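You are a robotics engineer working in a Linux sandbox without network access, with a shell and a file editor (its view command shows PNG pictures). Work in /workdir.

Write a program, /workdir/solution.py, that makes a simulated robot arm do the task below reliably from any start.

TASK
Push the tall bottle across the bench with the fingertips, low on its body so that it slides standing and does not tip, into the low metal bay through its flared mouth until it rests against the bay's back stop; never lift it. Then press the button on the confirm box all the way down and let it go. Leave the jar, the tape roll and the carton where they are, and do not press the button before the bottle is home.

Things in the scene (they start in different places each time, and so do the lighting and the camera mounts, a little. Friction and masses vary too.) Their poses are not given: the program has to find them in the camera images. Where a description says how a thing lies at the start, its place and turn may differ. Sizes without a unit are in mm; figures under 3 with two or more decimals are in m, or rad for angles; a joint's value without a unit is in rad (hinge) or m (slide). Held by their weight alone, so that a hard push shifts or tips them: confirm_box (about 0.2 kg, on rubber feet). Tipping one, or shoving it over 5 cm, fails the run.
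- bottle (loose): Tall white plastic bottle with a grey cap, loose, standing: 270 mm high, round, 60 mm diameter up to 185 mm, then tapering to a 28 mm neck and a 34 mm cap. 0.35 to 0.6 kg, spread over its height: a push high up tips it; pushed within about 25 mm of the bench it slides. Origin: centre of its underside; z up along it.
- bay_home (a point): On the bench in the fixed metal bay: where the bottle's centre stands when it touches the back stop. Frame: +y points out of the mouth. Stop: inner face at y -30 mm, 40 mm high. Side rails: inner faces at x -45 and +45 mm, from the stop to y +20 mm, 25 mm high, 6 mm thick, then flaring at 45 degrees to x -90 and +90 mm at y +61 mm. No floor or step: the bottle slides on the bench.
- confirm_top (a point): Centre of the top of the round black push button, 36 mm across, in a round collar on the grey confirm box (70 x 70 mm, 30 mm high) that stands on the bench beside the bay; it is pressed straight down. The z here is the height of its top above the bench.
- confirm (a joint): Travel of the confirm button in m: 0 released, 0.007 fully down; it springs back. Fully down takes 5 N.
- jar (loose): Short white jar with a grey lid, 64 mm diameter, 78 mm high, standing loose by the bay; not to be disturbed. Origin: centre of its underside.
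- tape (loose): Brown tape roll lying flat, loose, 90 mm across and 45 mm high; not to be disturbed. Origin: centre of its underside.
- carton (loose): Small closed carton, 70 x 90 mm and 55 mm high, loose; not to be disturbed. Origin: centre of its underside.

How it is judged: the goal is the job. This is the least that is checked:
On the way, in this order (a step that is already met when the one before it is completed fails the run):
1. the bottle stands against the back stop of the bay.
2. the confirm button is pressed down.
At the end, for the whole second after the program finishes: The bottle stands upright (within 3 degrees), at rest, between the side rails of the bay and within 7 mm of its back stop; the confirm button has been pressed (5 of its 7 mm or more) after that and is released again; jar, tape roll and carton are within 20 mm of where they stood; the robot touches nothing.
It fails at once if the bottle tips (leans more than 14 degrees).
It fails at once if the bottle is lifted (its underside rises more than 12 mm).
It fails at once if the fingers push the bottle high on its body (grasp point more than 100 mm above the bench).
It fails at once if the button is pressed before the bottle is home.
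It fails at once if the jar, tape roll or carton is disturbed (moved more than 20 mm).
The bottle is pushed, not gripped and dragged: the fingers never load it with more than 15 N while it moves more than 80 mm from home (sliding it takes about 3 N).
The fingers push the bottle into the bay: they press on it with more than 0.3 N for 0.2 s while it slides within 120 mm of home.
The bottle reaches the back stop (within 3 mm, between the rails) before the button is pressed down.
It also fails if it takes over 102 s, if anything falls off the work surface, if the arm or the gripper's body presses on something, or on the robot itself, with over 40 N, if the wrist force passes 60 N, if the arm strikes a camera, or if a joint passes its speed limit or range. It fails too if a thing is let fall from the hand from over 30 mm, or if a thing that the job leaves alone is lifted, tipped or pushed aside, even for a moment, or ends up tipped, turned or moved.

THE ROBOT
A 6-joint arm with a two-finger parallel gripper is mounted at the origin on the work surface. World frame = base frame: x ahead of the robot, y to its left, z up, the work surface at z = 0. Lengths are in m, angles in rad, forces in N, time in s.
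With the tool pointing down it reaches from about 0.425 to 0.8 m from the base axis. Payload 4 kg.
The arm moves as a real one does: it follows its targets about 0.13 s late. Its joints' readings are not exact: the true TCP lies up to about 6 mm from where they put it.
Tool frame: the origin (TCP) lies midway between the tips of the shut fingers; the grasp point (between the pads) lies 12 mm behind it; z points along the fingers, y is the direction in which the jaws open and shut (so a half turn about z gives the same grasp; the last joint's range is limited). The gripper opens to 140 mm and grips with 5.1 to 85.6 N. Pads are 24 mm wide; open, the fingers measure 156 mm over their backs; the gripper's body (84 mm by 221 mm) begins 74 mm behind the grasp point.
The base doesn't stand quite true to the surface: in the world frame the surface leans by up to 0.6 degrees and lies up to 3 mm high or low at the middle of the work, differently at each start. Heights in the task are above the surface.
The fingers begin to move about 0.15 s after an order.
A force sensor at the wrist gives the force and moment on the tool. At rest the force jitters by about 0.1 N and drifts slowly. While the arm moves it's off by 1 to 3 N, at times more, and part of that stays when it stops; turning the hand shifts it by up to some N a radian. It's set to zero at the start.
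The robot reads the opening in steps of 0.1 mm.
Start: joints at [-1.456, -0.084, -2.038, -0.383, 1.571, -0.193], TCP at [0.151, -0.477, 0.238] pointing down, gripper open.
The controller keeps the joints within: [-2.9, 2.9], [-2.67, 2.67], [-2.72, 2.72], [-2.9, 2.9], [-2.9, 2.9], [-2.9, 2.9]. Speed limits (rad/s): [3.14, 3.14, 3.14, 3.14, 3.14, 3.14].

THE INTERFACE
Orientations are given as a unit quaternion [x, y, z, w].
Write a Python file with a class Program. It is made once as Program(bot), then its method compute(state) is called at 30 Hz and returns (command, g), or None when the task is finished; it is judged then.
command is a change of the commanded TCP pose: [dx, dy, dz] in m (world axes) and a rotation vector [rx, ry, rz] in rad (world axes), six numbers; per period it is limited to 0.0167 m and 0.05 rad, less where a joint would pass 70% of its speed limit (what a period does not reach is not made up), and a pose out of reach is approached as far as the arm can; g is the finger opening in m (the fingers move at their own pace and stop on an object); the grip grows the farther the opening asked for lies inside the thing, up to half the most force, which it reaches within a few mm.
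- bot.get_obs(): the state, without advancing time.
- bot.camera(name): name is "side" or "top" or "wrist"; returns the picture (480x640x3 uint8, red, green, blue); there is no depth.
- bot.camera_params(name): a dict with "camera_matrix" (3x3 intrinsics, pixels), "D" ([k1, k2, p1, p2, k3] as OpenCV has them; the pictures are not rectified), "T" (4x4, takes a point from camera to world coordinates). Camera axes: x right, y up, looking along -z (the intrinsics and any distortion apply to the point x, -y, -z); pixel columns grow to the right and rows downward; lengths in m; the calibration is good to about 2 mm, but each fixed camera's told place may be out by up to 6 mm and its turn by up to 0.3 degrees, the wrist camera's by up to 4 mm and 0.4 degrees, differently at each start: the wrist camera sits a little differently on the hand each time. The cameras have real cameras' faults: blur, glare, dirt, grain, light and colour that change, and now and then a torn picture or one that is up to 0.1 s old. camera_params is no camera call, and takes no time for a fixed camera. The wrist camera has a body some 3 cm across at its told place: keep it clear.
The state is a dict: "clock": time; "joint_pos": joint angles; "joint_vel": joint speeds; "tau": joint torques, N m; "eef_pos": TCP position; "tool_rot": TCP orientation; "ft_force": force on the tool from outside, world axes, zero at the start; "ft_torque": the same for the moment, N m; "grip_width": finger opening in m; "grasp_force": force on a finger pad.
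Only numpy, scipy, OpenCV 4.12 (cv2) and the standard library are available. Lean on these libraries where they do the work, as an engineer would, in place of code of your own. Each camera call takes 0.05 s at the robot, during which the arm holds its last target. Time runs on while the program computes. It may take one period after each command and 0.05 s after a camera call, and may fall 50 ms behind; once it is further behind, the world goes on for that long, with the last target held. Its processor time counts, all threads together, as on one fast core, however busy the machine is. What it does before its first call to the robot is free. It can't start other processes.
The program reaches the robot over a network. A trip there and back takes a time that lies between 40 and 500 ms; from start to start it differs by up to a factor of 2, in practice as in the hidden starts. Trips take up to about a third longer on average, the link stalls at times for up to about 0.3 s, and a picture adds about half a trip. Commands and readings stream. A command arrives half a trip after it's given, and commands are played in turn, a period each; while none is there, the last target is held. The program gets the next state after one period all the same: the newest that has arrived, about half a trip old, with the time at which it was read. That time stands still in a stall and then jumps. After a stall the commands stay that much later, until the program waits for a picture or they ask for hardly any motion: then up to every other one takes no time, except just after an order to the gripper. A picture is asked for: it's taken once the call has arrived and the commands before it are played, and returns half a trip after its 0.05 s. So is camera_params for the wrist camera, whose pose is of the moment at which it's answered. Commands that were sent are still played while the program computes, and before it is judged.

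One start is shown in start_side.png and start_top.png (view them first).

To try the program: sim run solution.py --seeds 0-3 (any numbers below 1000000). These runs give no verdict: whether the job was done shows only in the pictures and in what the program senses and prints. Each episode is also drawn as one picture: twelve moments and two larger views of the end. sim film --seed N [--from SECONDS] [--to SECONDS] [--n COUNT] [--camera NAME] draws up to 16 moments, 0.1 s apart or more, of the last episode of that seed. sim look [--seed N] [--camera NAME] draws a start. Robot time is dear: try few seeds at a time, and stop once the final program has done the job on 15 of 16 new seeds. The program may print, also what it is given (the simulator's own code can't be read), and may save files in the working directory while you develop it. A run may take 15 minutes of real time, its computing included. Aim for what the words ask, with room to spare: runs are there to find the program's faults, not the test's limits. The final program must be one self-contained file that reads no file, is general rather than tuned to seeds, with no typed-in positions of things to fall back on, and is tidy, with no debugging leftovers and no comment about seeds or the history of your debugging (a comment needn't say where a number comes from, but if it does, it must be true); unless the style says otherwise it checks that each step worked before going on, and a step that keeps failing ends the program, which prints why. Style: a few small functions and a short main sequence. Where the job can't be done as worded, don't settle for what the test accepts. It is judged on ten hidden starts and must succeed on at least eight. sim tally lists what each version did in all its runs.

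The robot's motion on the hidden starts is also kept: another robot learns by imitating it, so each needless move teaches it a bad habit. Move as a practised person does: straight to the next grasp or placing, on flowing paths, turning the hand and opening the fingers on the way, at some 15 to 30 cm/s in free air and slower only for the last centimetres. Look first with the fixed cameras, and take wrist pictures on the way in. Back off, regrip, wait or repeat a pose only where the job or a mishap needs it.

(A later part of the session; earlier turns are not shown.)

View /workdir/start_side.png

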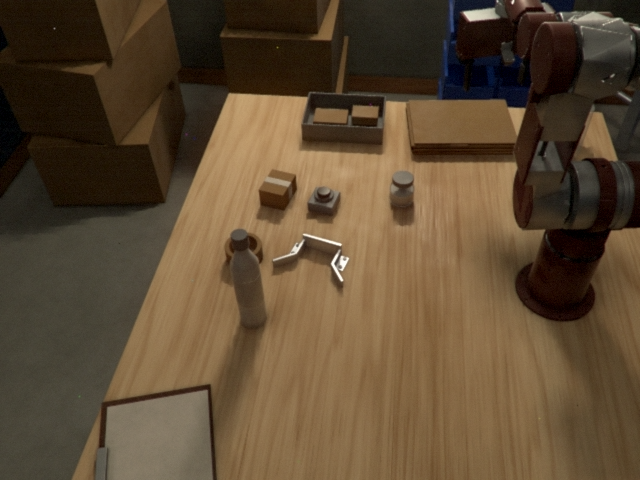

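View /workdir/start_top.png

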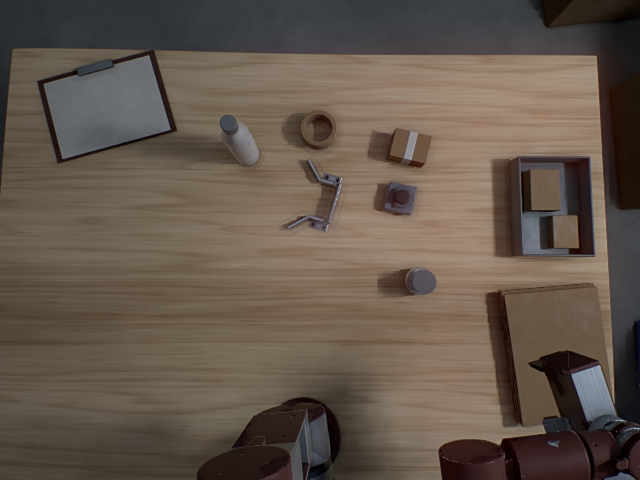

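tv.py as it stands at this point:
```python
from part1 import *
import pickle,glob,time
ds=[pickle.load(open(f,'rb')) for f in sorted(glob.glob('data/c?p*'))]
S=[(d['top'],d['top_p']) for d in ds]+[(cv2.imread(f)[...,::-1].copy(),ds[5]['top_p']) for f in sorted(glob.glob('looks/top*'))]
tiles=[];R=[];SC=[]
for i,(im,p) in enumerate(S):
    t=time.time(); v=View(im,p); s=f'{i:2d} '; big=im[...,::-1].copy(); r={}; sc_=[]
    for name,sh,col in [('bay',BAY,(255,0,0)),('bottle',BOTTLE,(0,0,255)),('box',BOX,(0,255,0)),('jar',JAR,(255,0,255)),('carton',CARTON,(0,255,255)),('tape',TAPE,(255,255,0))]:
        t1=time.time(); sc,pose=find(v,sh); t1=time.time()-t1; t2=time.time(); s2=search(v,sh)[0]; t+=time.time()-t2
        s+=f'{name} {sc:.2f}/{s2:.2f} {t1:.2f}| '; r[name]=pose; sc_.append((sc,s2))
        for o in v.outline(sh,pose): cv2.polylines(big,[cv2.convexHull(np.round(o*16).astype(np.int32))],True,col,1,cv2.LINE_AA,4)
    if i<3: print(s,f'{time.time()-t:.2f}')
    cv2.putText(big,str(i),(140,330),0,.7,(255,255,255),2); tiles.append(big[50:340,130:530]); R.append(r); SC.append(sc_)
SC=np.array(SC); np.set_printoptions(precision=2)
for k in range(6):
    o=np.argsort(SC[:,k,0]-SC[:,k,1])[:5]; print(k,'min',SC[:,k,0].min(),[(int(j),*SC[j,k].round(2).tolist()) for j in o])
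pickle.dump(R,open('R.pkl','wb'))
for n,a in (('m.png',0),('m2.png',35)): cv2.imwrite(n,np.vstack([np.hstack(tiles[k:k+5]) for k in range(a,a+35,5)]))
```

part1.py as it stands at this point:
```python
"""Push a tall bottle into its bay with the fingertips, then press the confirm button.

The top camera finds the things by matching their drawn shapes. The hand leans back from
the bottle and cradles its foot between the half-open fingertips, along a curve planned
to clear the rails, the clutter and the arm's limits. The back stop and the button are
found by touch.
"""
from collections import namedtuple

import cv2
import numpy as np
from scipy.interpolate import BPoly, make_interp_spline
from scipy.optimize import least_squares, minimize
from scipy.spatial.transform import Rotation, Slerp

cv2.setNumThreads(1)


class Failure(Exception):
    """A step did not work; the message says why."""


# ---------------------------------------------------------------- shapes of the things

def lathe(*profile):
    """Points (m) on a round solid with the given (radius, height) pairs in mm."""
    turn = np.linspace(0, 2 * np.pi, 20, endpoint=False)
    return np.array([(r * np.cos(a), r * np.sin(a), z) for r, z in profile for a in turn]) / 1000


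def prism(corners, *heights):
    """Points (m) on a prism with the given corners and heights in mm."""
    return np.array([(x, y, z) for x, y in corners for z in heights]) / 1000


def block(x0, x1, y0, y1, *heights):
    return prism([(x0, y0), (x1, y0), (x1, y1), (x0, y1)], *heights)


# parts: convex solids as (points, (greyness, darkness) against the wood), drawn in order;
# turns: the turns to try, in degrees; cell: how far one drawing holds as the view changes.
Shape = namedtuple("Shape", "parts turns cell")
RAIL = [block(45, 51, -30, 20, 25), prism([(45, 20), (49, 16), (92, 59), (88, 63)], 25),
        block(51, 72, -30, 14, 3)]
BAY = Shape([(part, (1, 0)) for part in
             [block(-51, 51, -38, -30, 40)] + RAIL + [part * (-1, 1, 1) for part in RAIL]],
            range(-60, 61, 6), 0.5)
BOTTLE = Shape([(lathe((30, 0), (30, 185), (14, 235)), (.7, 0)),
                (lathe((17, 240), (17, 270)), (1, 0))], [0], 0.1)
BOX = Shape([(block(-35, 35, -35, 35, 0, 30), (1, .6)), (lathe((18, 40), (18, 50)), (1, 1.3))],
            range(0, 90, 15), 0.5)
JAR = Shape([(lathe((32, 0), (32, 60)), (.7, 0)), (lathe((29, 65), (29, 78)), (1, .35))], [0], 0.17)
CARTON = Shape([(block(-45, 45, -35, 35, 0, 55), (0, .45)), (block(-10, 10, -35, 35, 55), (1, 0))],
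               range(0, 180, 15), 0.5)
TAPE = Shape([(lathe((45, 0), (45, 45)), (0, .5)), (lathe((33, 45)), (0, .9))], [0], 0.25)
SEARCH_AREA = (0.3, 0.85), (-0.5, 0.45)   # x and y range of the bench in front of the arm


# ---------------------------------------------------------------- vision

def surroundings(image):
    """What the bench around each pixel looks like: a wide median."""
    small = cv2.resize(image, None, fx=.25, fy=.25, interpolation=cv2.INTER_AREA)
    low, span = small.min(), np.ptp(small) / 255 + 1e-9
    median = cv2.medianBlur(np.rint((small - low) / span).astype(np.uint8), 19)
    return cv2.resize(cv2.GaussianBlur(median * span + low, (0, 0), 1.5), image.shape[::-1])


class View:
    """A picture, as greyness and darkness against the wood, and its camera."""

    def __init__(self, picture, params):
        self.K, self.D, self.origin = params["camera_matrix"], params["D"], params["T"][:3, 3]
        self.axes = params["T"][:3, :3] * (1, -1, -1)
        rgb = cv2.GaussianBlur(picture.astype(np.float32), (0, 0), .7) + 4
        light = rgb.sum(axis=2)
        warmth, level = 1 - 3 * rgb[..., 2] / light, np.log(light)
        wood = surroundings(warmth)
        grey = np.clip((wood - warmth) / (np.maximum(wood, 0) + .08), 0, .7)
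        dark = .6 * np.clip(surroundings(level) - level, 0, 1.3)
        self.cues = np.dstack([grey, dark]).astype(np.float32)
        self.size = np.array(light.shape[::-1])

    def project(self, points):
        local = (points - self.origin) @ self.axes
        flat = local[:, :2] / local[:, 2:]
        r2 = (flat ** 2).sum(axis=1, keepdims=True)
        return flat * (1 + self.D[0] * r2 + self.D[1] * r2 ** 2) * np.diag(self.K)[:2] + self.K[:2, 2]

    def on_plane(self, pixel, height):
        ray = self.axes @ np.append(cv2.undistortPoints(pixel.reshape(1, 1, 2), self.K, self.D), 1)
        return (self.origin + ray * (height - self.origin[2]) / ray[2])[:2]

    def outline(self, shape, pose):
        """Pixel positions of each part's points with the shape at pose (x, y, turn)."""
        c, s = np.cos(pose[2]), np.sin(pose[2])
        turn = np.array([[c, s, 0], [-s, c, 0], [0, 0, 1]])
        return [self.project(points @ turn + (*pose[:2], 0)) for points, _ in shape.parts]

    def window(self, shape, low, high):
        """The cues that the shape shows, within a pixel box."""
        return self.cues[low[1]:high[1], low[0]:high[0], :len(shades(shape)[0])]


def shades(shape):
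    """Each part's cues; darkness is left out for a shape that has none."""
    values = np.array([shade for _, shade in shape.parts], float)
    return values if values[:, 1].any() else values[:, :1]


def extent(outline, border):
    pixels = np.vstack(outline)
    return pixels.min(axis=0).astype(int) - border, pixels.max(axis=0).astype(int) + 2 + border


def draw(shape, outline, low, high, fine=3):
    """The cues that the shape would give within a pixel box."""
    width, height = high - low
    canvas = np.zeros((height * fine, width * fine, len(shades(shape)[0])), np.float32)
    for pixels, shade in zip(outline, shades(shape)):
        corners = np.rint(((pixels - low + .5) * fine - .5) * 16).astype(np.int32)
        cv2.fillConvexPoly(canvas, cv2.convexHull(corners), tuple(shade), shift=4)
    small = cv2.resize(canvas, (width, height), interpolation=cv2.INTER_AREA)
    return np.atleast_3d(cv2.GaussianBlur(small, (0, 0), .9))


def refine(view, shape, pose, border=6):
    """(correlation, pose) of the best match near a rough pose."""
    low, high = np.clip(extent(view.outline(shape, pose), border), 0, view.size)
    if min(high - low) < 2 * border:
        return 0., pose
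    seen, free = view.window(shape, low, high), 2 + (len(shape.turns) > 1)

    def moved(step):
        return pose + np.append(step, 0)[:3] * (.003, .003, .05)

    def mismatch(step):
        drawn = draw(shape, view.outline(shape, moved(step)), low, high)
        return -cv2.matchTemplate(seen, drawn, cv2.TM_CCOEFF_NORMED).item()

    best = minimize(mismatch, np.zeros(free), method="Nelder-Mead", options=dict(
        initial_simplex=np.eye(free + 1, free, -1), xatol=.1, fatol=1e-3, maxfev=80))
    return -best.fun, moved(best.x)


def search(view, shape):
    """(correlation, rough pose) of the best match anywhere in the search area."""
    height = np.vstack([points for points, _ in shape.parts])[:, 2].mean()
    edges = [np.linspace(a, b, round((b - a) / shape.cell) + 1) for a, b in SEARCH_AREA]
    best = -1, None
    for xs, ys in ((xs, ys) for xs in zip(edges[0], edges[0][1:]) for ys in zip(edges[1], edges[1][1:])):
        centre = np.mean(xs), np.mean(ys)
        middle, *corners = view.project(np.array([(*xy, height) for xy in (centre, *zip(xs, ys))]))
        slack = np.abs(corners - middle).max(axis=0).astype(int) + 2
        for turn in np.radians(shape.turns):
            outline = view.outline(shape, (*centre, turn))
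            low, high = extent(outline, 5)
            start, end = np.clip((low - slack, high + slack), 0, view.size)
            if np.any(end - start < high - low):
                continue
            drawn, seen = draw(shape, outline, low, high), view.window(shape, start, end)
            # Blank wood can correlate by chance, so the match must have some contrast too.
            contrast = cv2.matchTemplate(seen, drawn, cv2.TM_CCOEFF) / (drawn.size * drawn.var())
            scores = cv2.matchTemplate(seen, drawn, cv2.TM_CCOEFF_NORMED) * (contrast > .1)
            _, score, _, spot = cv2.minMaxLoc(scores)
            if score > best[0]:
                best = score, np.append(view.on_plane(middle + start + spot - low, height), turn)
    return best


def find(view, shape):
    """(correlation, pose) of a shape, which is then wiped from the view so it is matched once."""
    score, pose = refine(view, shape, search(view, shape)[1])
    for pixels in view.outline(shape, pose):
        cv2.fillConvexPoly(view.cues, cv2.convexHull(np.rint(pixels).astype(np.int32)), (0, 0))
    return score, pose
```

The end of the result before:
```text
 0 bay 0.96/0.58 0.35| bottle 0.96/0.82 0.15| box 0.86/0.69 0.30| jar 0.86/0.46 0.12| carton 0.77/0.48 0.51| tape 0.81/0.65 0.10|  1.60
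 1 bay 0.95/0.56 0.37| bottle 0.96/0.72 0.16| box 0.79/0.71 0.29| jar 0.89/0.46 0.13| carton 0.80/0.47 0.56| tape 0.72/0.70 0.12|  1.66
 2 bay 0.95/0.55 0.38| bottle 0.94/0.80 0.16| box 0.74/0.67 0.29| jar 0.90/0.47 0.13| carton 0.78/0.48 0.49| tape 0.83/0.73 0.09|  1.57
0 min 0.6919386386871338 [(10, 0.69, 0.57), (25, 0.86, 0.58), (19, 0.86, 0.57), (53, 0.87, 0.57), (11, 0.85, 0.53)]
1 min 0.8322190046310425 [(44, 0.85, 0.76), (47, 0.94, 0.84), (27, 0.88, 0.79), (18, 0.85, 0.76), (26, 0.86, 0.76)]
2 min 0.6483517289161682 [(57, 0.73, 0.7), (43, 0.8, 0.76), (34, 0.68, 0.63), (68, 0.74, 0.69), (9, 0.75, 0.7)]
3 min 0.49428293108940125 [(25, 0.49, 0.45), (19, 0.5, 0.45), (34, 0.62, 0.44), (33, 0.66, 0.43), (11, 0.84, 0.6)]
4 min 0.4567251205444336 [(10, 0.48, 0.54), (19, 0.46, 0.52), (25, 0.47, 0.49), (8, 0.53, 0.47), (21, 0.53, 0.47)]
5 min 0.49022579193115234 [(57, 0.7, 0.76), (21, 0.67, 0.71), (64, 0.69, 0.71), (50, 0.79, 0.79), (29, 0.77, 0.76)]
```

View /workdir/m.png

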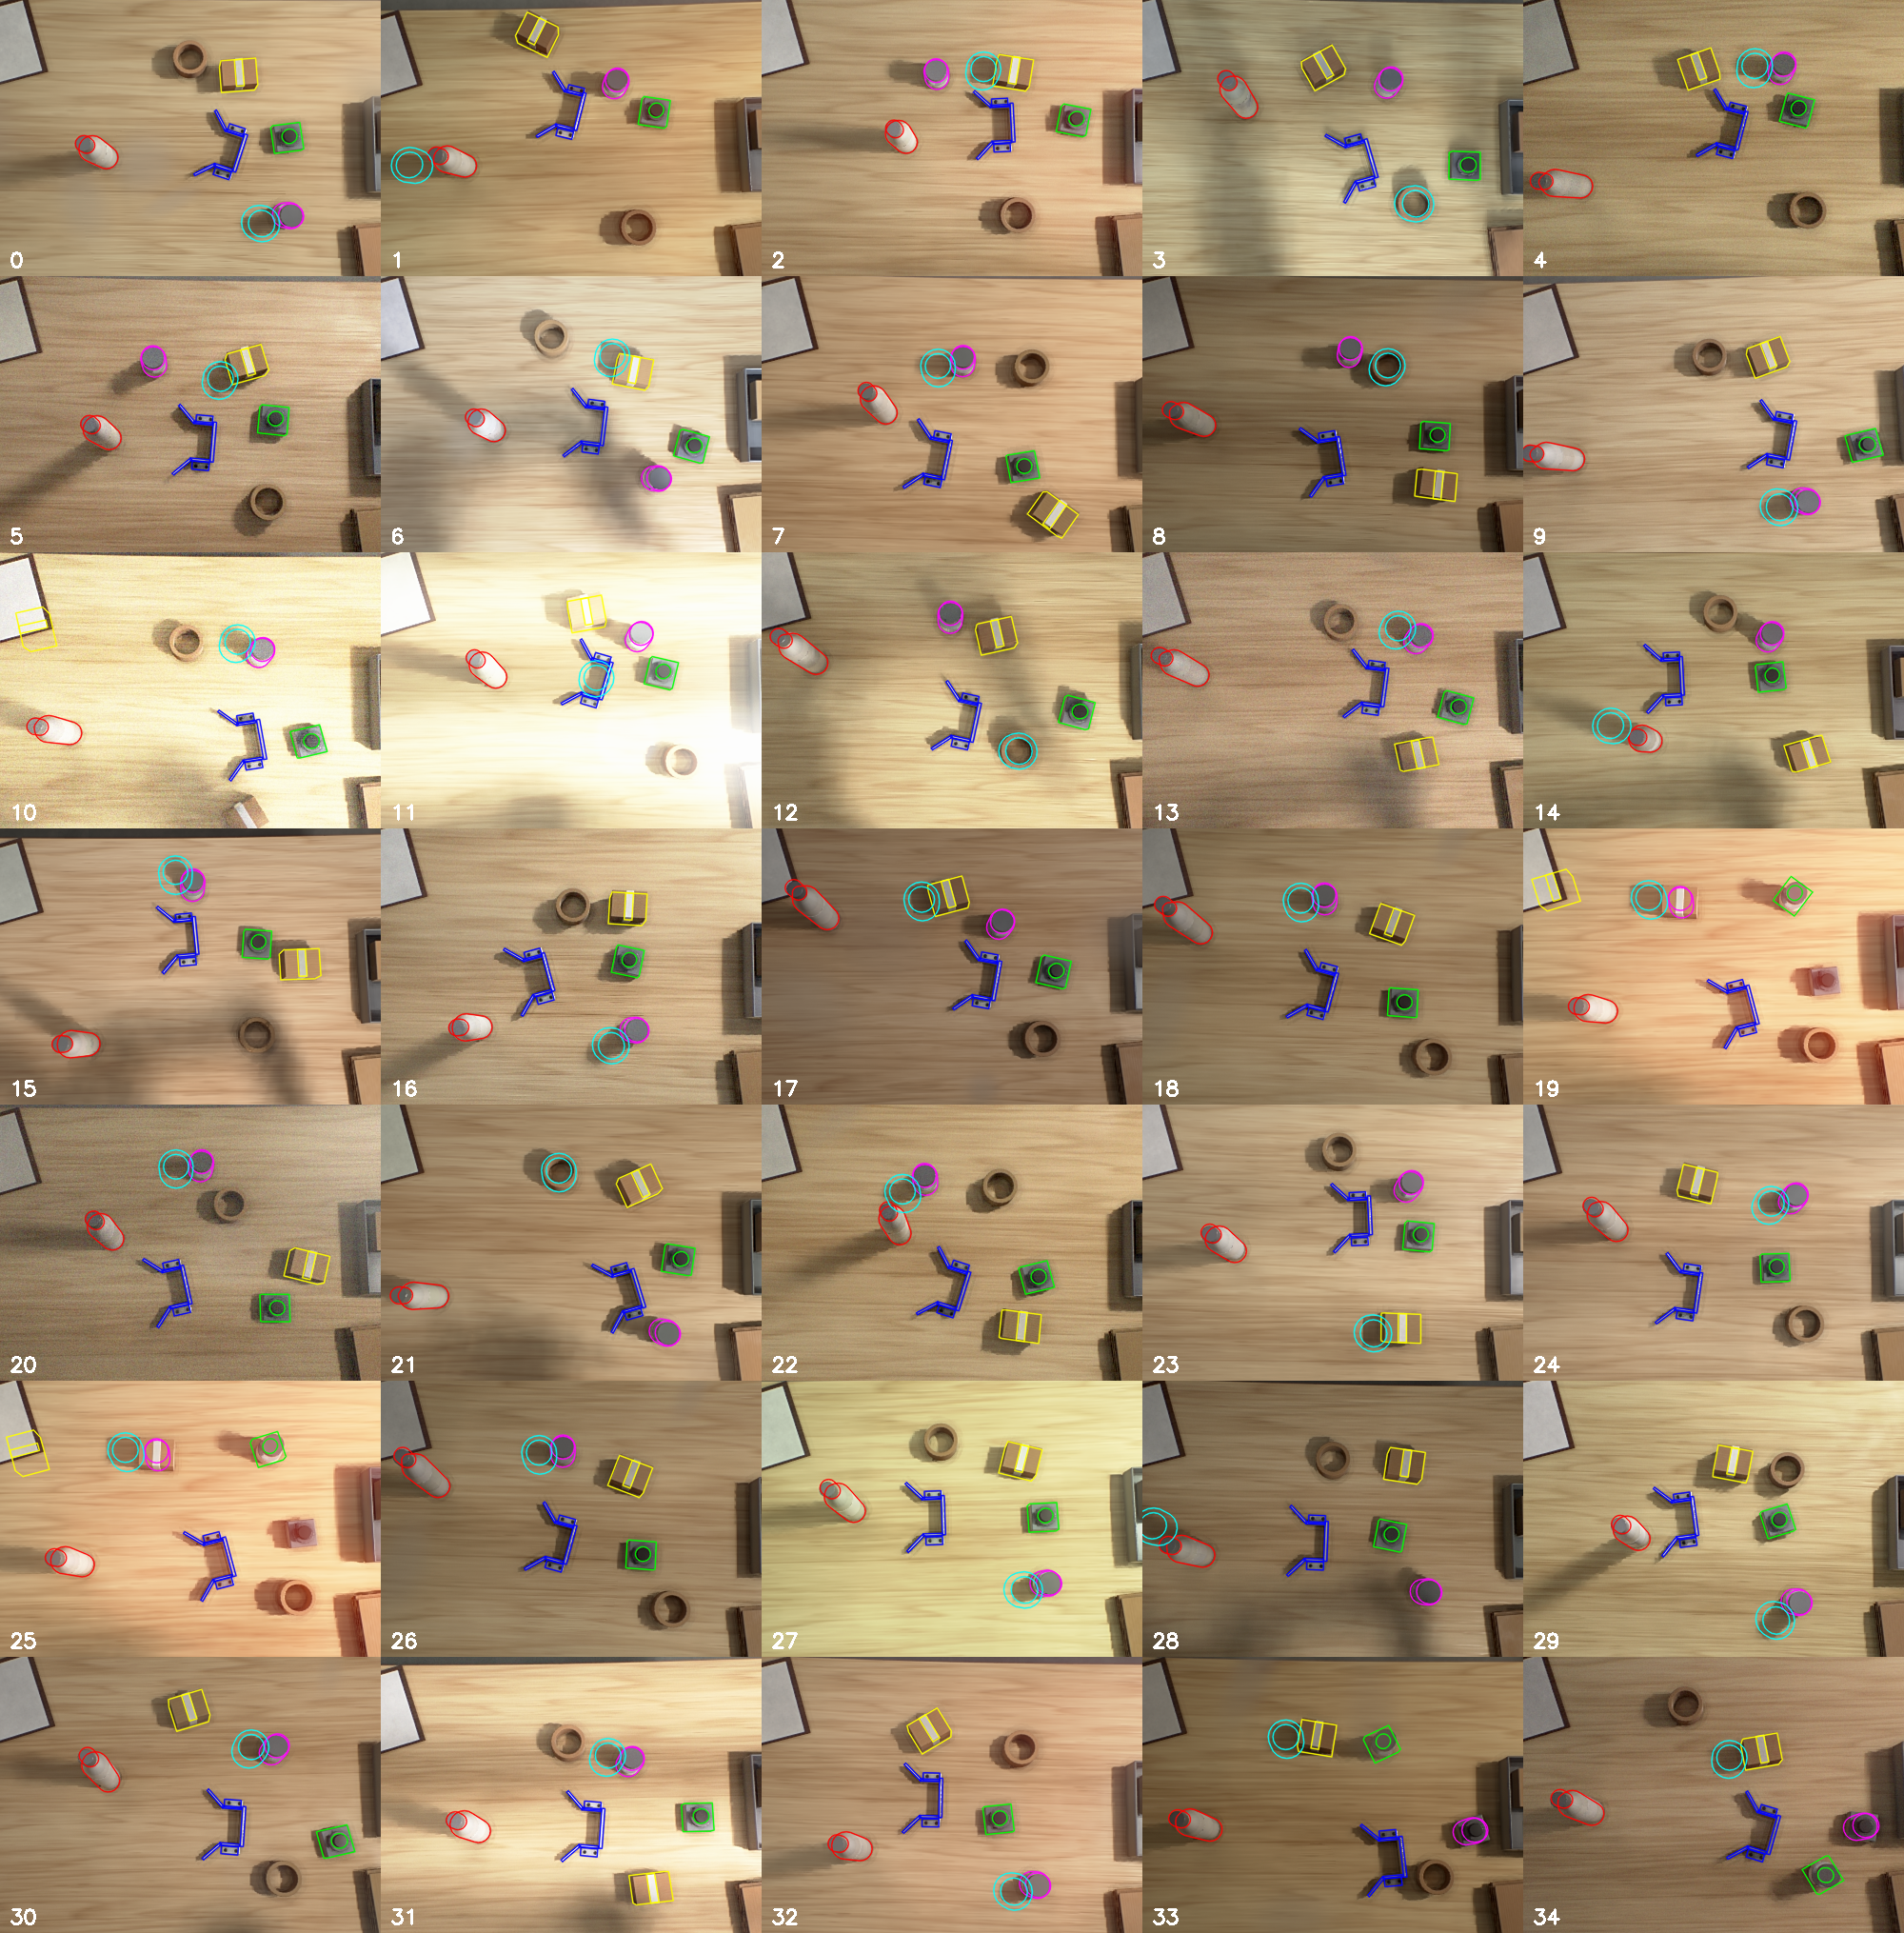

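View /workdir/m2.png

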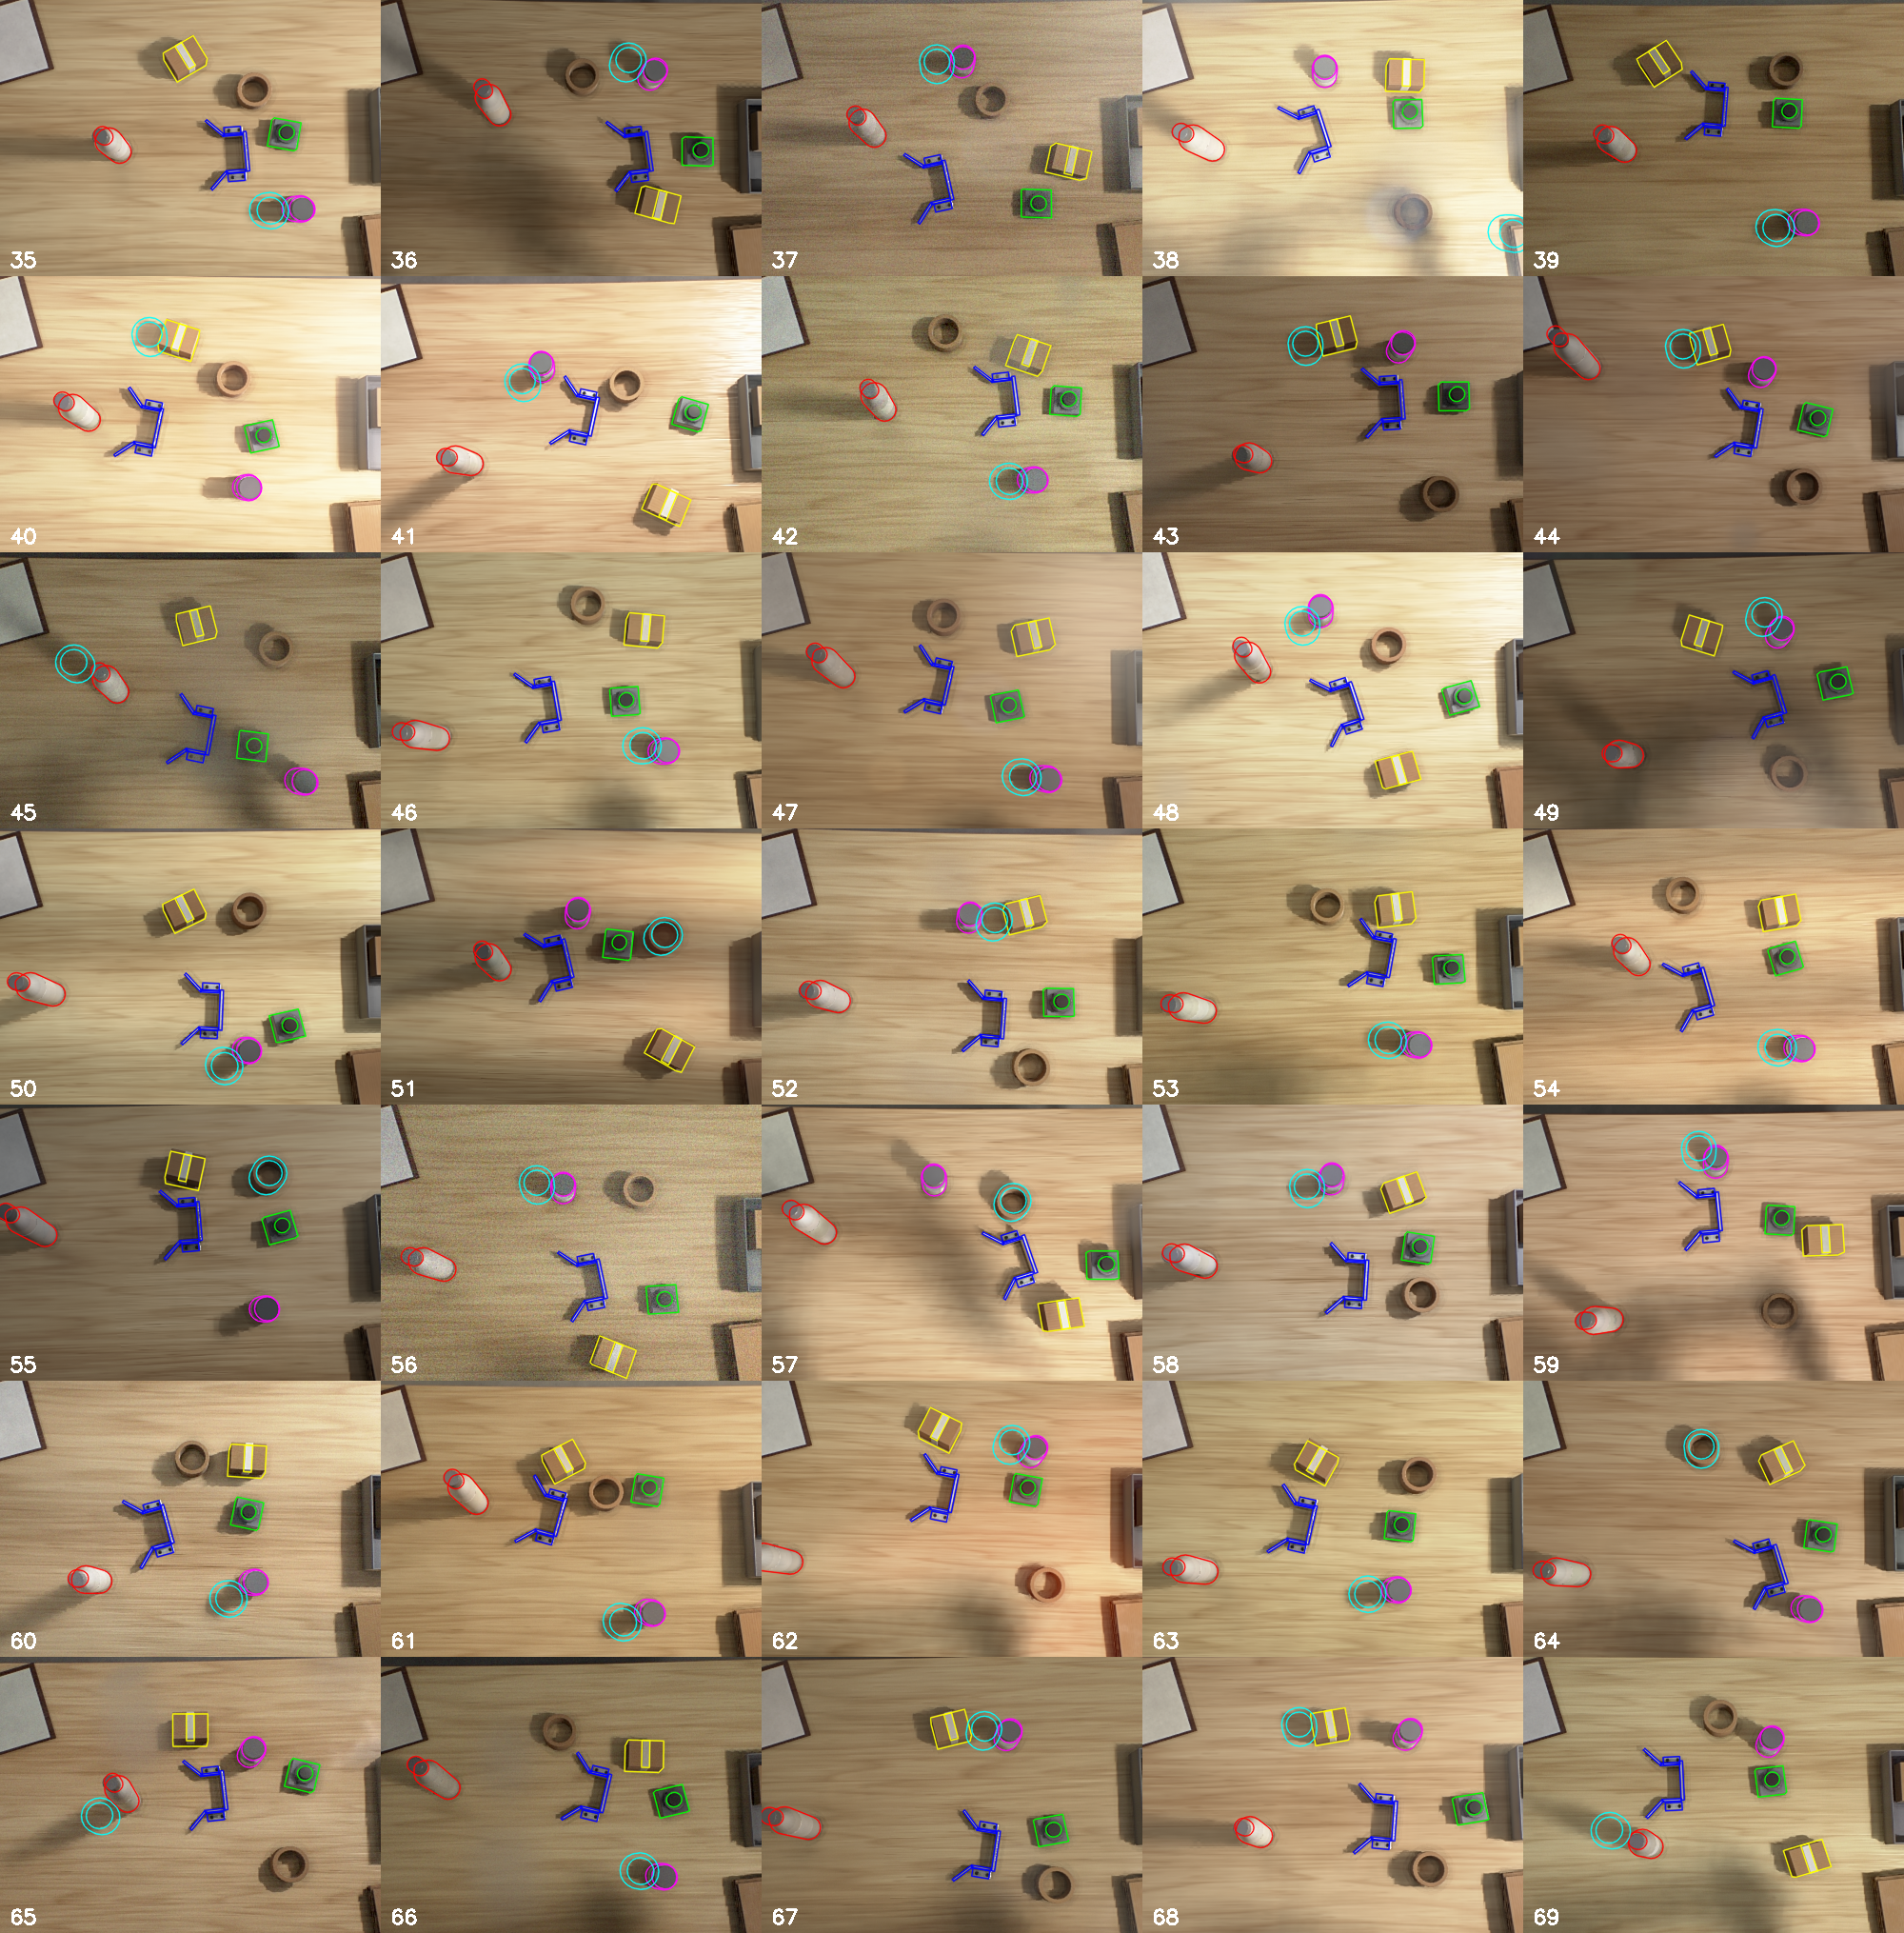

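```bash
cd /workdir; python3 - <<'E'
s=open('part1.py').read()
s=s[:s.index("# parts: convex")]+'''# parts: convex solids as (points, greyness against the wood), drawn in order;
# turns: the turns to try, in degrees; cell: how far one drawing holds as the view changes.
Shape = namedtuple("Shape", "parts turns cell")
RAIL = [block(45, 51, -30, 20, 25), prism([(45, 20), (49, 16), (92, 59), (88, 63)], 25),
        block(51, 72, -30, 14, 3)]
BAY = Shape([(part, 1) for part in
             [block(-51, 51, -38, -30, 40)] + RAIL + [part * (-1, 1, 1) for part in RAIL]],
            range(-48, 49, 8), 0.5)
BOTTLE = Shape([(lathe((30, 0), (30, 185), (14, 235)), .7), (lathe((17, 240), (17, 270)), 1)], [0], 0.1)
BOX = Shape([(block(-35, 35, -35, 35, 0, 30), 1), (lathe((18, 50)), .9)], range(0, 90, 15), 0.3)
JAR = Shape([(lathe((32, 0), (32, 60)), .7), (lathe((29, 78)), 1)], [0], 0.17)
CARTON = Shape([(block(-45, 45, -35, 35, 0, 55), 0), (block(-10, 10, -35, 35, 55), 1)],
               range(0, 180, 15), 0.5)
TAPE = Shape([(lathe((45, 0), (45, 45)), 0), (lathe((33, 45)), 0)], [0], 0.17)
SEARCH_AREA = (0.25, 0.85), (-0.5, 0.45)   # x and y range of the bench in front of the arm


# ---------------------------------------------------------------- vision

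def surroundings(image):
    """What the bench around each pixel looks like: a wide median."""
    small = cv2.resize(image, None, fx=.25, fy=.25, interpolation=cv2.INTER_AREA)
    low, span = small.min(), np.ptp(small) / 255 + 1e-9
    median = cv2.medianBlur(np.rint((small - low) / span).astype(np.uint8), 19)
    return cv2.resize(cv2.GaussianBlur(median * span + low, (0, 0), 1.5), image.shape[::-1])


def cues(grey, layers):
    """Greyness, and the direction of the edges in the layers whichever side is the brighter."""
    slope = cv2.Sobel(layers, -1, 1, 0, scale=1 / 8) + 1j * cv2.Sobel(layers, -1, 0, 1, scale=1 / 8)
    doubled = (slope * slope).sum(axis=2)
    edges = EDGE_WEIGHT * doubled / (np.abs(doubled) + FAINT_EDGE ** 2)
    return np.dstack([grey, edges.real, edges.imag]).astype(np.float32)


class View:
    """The cues in a picture, and its camera."""

    def __init__(self, picture, params):
        self.K, self.D, self.origin = params["camera_matrix"], params["D"], params["T"][:3, 3]
        self.axes = params["T"][:3, :3] * (1, -1, -1)
        rgb = cv2.GaussianBlur(picture.astype(np.float32), (0, 0), .7) + 4
        light = rgb.sum(axis=2)
        warmth = 1 - 3 * rgb[..., 2] / light
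        wood = surroundings(warmth)
        grey = np.clip((wood - warmth) / (np.maximum(wood, 0) + .08), 0, .7) / .7
        self.cues = cues(grey, np.dstack([np.log(light), 2 * warmth]))
        self.size = np.array(light.shape[::-1])

    def project(self, points):
        local = (points - self.origin) @ self.axes
        flat = local[:, :2] / local[:, 2:]
        r2 = (flat ** 2).sum(axis=1, keepdims=True)
        return flat * (1 + self.D[0] * r2 + self.D[1] * r2 ** 2) * np.diag(self.K)[:2] + self.K[:2, 2]

    def on_plane(self, pixel, height):
        ray = self.axes @ np.append(cv2.undistortPoints(pixel.reshape(1, 1, 2), self.K, self.D), 1)
        return (self.origin + ray * (height - self.origin[2]) / ray[2])[:2]

    def outline(self, shape, pose):
        """Pixel positions of each part's points with the shape at pose (x, y, turn)."""
        c, s = np.cos(pose[2]), np.sin(pose[2])
        turn = np.array([[c, s, 0], [-s, c, 0], [0, 0, 1]])
        return [self.project(points @ turn + (*pose[:2], 0)) for points, _ in shape.parts]

    def window(self, low, high):
        return self.cues[low[1]:high[1], low[0]:high[0]]


def extent(outline, border):
    pixels = np.vstack(outline)
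    return pixels.min(axis=0).astype(int) - border, pixels.max(axis=0).astype(int) + 2 + border


def draw(shape, outline, low, high, fine=3):
    """The cues that the shape would give within a pixel box."""
    width, height = high - low
    canvas = np.zeros((height * fine, width * fine, 2), np.float32)
    for pixels, (_, grey), shade in zip(outline, shape.parts, SHADES(shape)):
        corners = np.rint(((pixels - low + .5) * fine - .5) * 16).astype(np.int32)
        cv2.fillConvexPoly(canvas, cv2.convexHull(corners), (grey, shade), shift=4)
    layers = cv2.GaussianBlur(cv2.resize(canvas, (width, height), interpolation=cv2.INTER_AREA), (0, 0), .9)
    return cues(layers[..., 0], layers[..., 1:].repeat(2,2))

def SHADES(shape):
    return [.3]*9 if shape is BAY else [.3,.6]
EDGE_WEIGHT, FAINT_EDGE = .6, .06

def refine(view, shape, pose, border=6):
    """(correlation, pose) of the best match near a rough pose."""
    low, high = np.clip(extent(view.outline(shape, pose), border), 0, view.size)
    if min(high - low) < 2 * border:
        return 0., pose
    seen, free = view.window(low, high), 2 + (len(shape.turns) > 1)
    seen = seen - seen.mean(axis=(0, 1))

    def moved(step):
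        return pose + np.append(step, 0)[:3] * (.003, .003, .05)

    def mismatch(step):
        drawn = draw(shape, view.outline(shape, moved(step)), low, high)
        drawn -= drawn.mean(axis=(0, 1))
        return -np.vdot(seen, drawn) / (np.linalg.norm(seen) * np.linalg.norm(drawn) + 1e-9)

    best = minimize(mismatch, np.zeros(free), method="Nelder-Mead", options=dict(
        initial_simplex=np.eye(free + 1, free, -1), xatol=.1, fatol=1e-3, maxfev=80))
    return -best.fun, moved(best.x)


def search(view, shape):
    """(correlation, rough pose) of the best match anywhere in the search area, at half size."""
    height = np.vstack([points for points, _ in shape.parts])[:, 2].mean()
    edges = [np.linspace(a, b, round((b - a) / shape.cell) + 1) for a, b in SEARCH_AREA]
    best = -1, None
    for xs, ys in product(*map(pairwise, edges)):
        centre = np.mean(xs), np.mean(ys)
        middle, *corners = view.project(np.array([(*xy, height) for xy in (centre, *zip(xs, ys))]))
        slack = np.abs(corners - middle).max(axis=0).astype(int) + 2
        for turn in np.radians(shape.turns):
            outline = view.outline(shape, (*centre, turn))
            low, high = extent(outline, 5)
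            start, end = np.clip((low - slack, high + slack), 0, view.size)
            if np.any(end - start < high - low):
                continue
            scores = cv2.matchTemplate(cv2.pyrDown(view.window(start, end)),
                                       cv2.pyrDown(draw(shape, outline, low, high)), cv2.TM_CCOEFF_NORMED)
            _, score, _, spot = cv2.minMaxLoc(scores)
            if score > best[0]:
                pixel = middle + start + 2 * np.array(spot) - low
                best = score, np.append(view.on_plane(pixel, height), turn)
    return best


def find(view, shape):
    """(correlation, pose) of a shape, which is then wiped from the view so it is matched once."""
    score, pose = refine(view, shape, search(view, shape)[1])
    for pixels in view.outline(shape, pose):
        hull = cv2.convexHull(np.rint(pixels).astype(np.int32))
        cv2.fillConvexPoly(view.cues, hull, (0, 0, 0))
        cv2.polylines(view.cues, [hull], True, (0, 0, 0), 4)
    return score, pose
'''
s=s.replace("from collections import namedtuple","from collections import namedtuple\nfrom itertools import pairwise, product")
open('part1.py','w').write(s)
E
python3 tv.py
```

View /workdir/m.png

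```text
 0 bay 0.82/0.51 0.29| bottle 0.89/0.77 0.15| box 0.86/0.75 0.14| jar 0.88/0.65 0.07| carton 0.82/0.50 0.17| tape 0.59/0.44 0.08|  0.99
 1 bay 0.78/0.50 0.25| bottle 0.87/0.64 0.14| box 0.73/0.74 0.15| jar 0.88/0.49 0.08| carton 0.73/0.50 0.18| tape 0.63/0.49 0.09|  0.95
 2 bay 0.75/0.49 0.21| bottle 0.85/0.65 0.14| box 0.72/0.76 0.11| jar 0.55/0.50 0.06| carton 0.83/0.49 0.14| tape 0.57/0.46 0.08|  0.78
0 min 0.5723280310630798 [(10, 0.57, 0.51), (25, 0.66, 0.49), (19, 0.66, 0.49), (53, 0.72, 0.49), (33, 0.73, 0.48)]
1 min 0.7130650281906128 [(44, 0.74, 0.73), (42, 0.8, 0.78), (27, 0.75, 0.71), (17, 0.77, 0.73), (54, 0.78, 0.73)]
2 min 0.5567688941955566 [(2, 0.72, 0.76), (19, 0.56, 0.59), (25, 0.56, 0.58), (10, 0.68, 0.7), (34, 0.72, 0.74)]
3 min 0.4639947712421417 [(25, 0.46, 0.46), (19, 0.48, 0.46), (2, 0.55, 0.5), (44, 0.9, 0.78), (11, 0.82, 0.64)]
4 min 0.6502799987792969 [(47, 0.73, 0.59), (11, 0.71, 0.54), (37, 0.65, 0.47), (20, 0.66, 0.48), (42, 0.7, 0.49)]
5 min 0.33275145292282104 [(20, 0.44, 0.45), (38, 0.33, 0.34), (58, 0.52, 0.49), (65, 0.54, 0.51), (18, 0.49, 0.46)]
```

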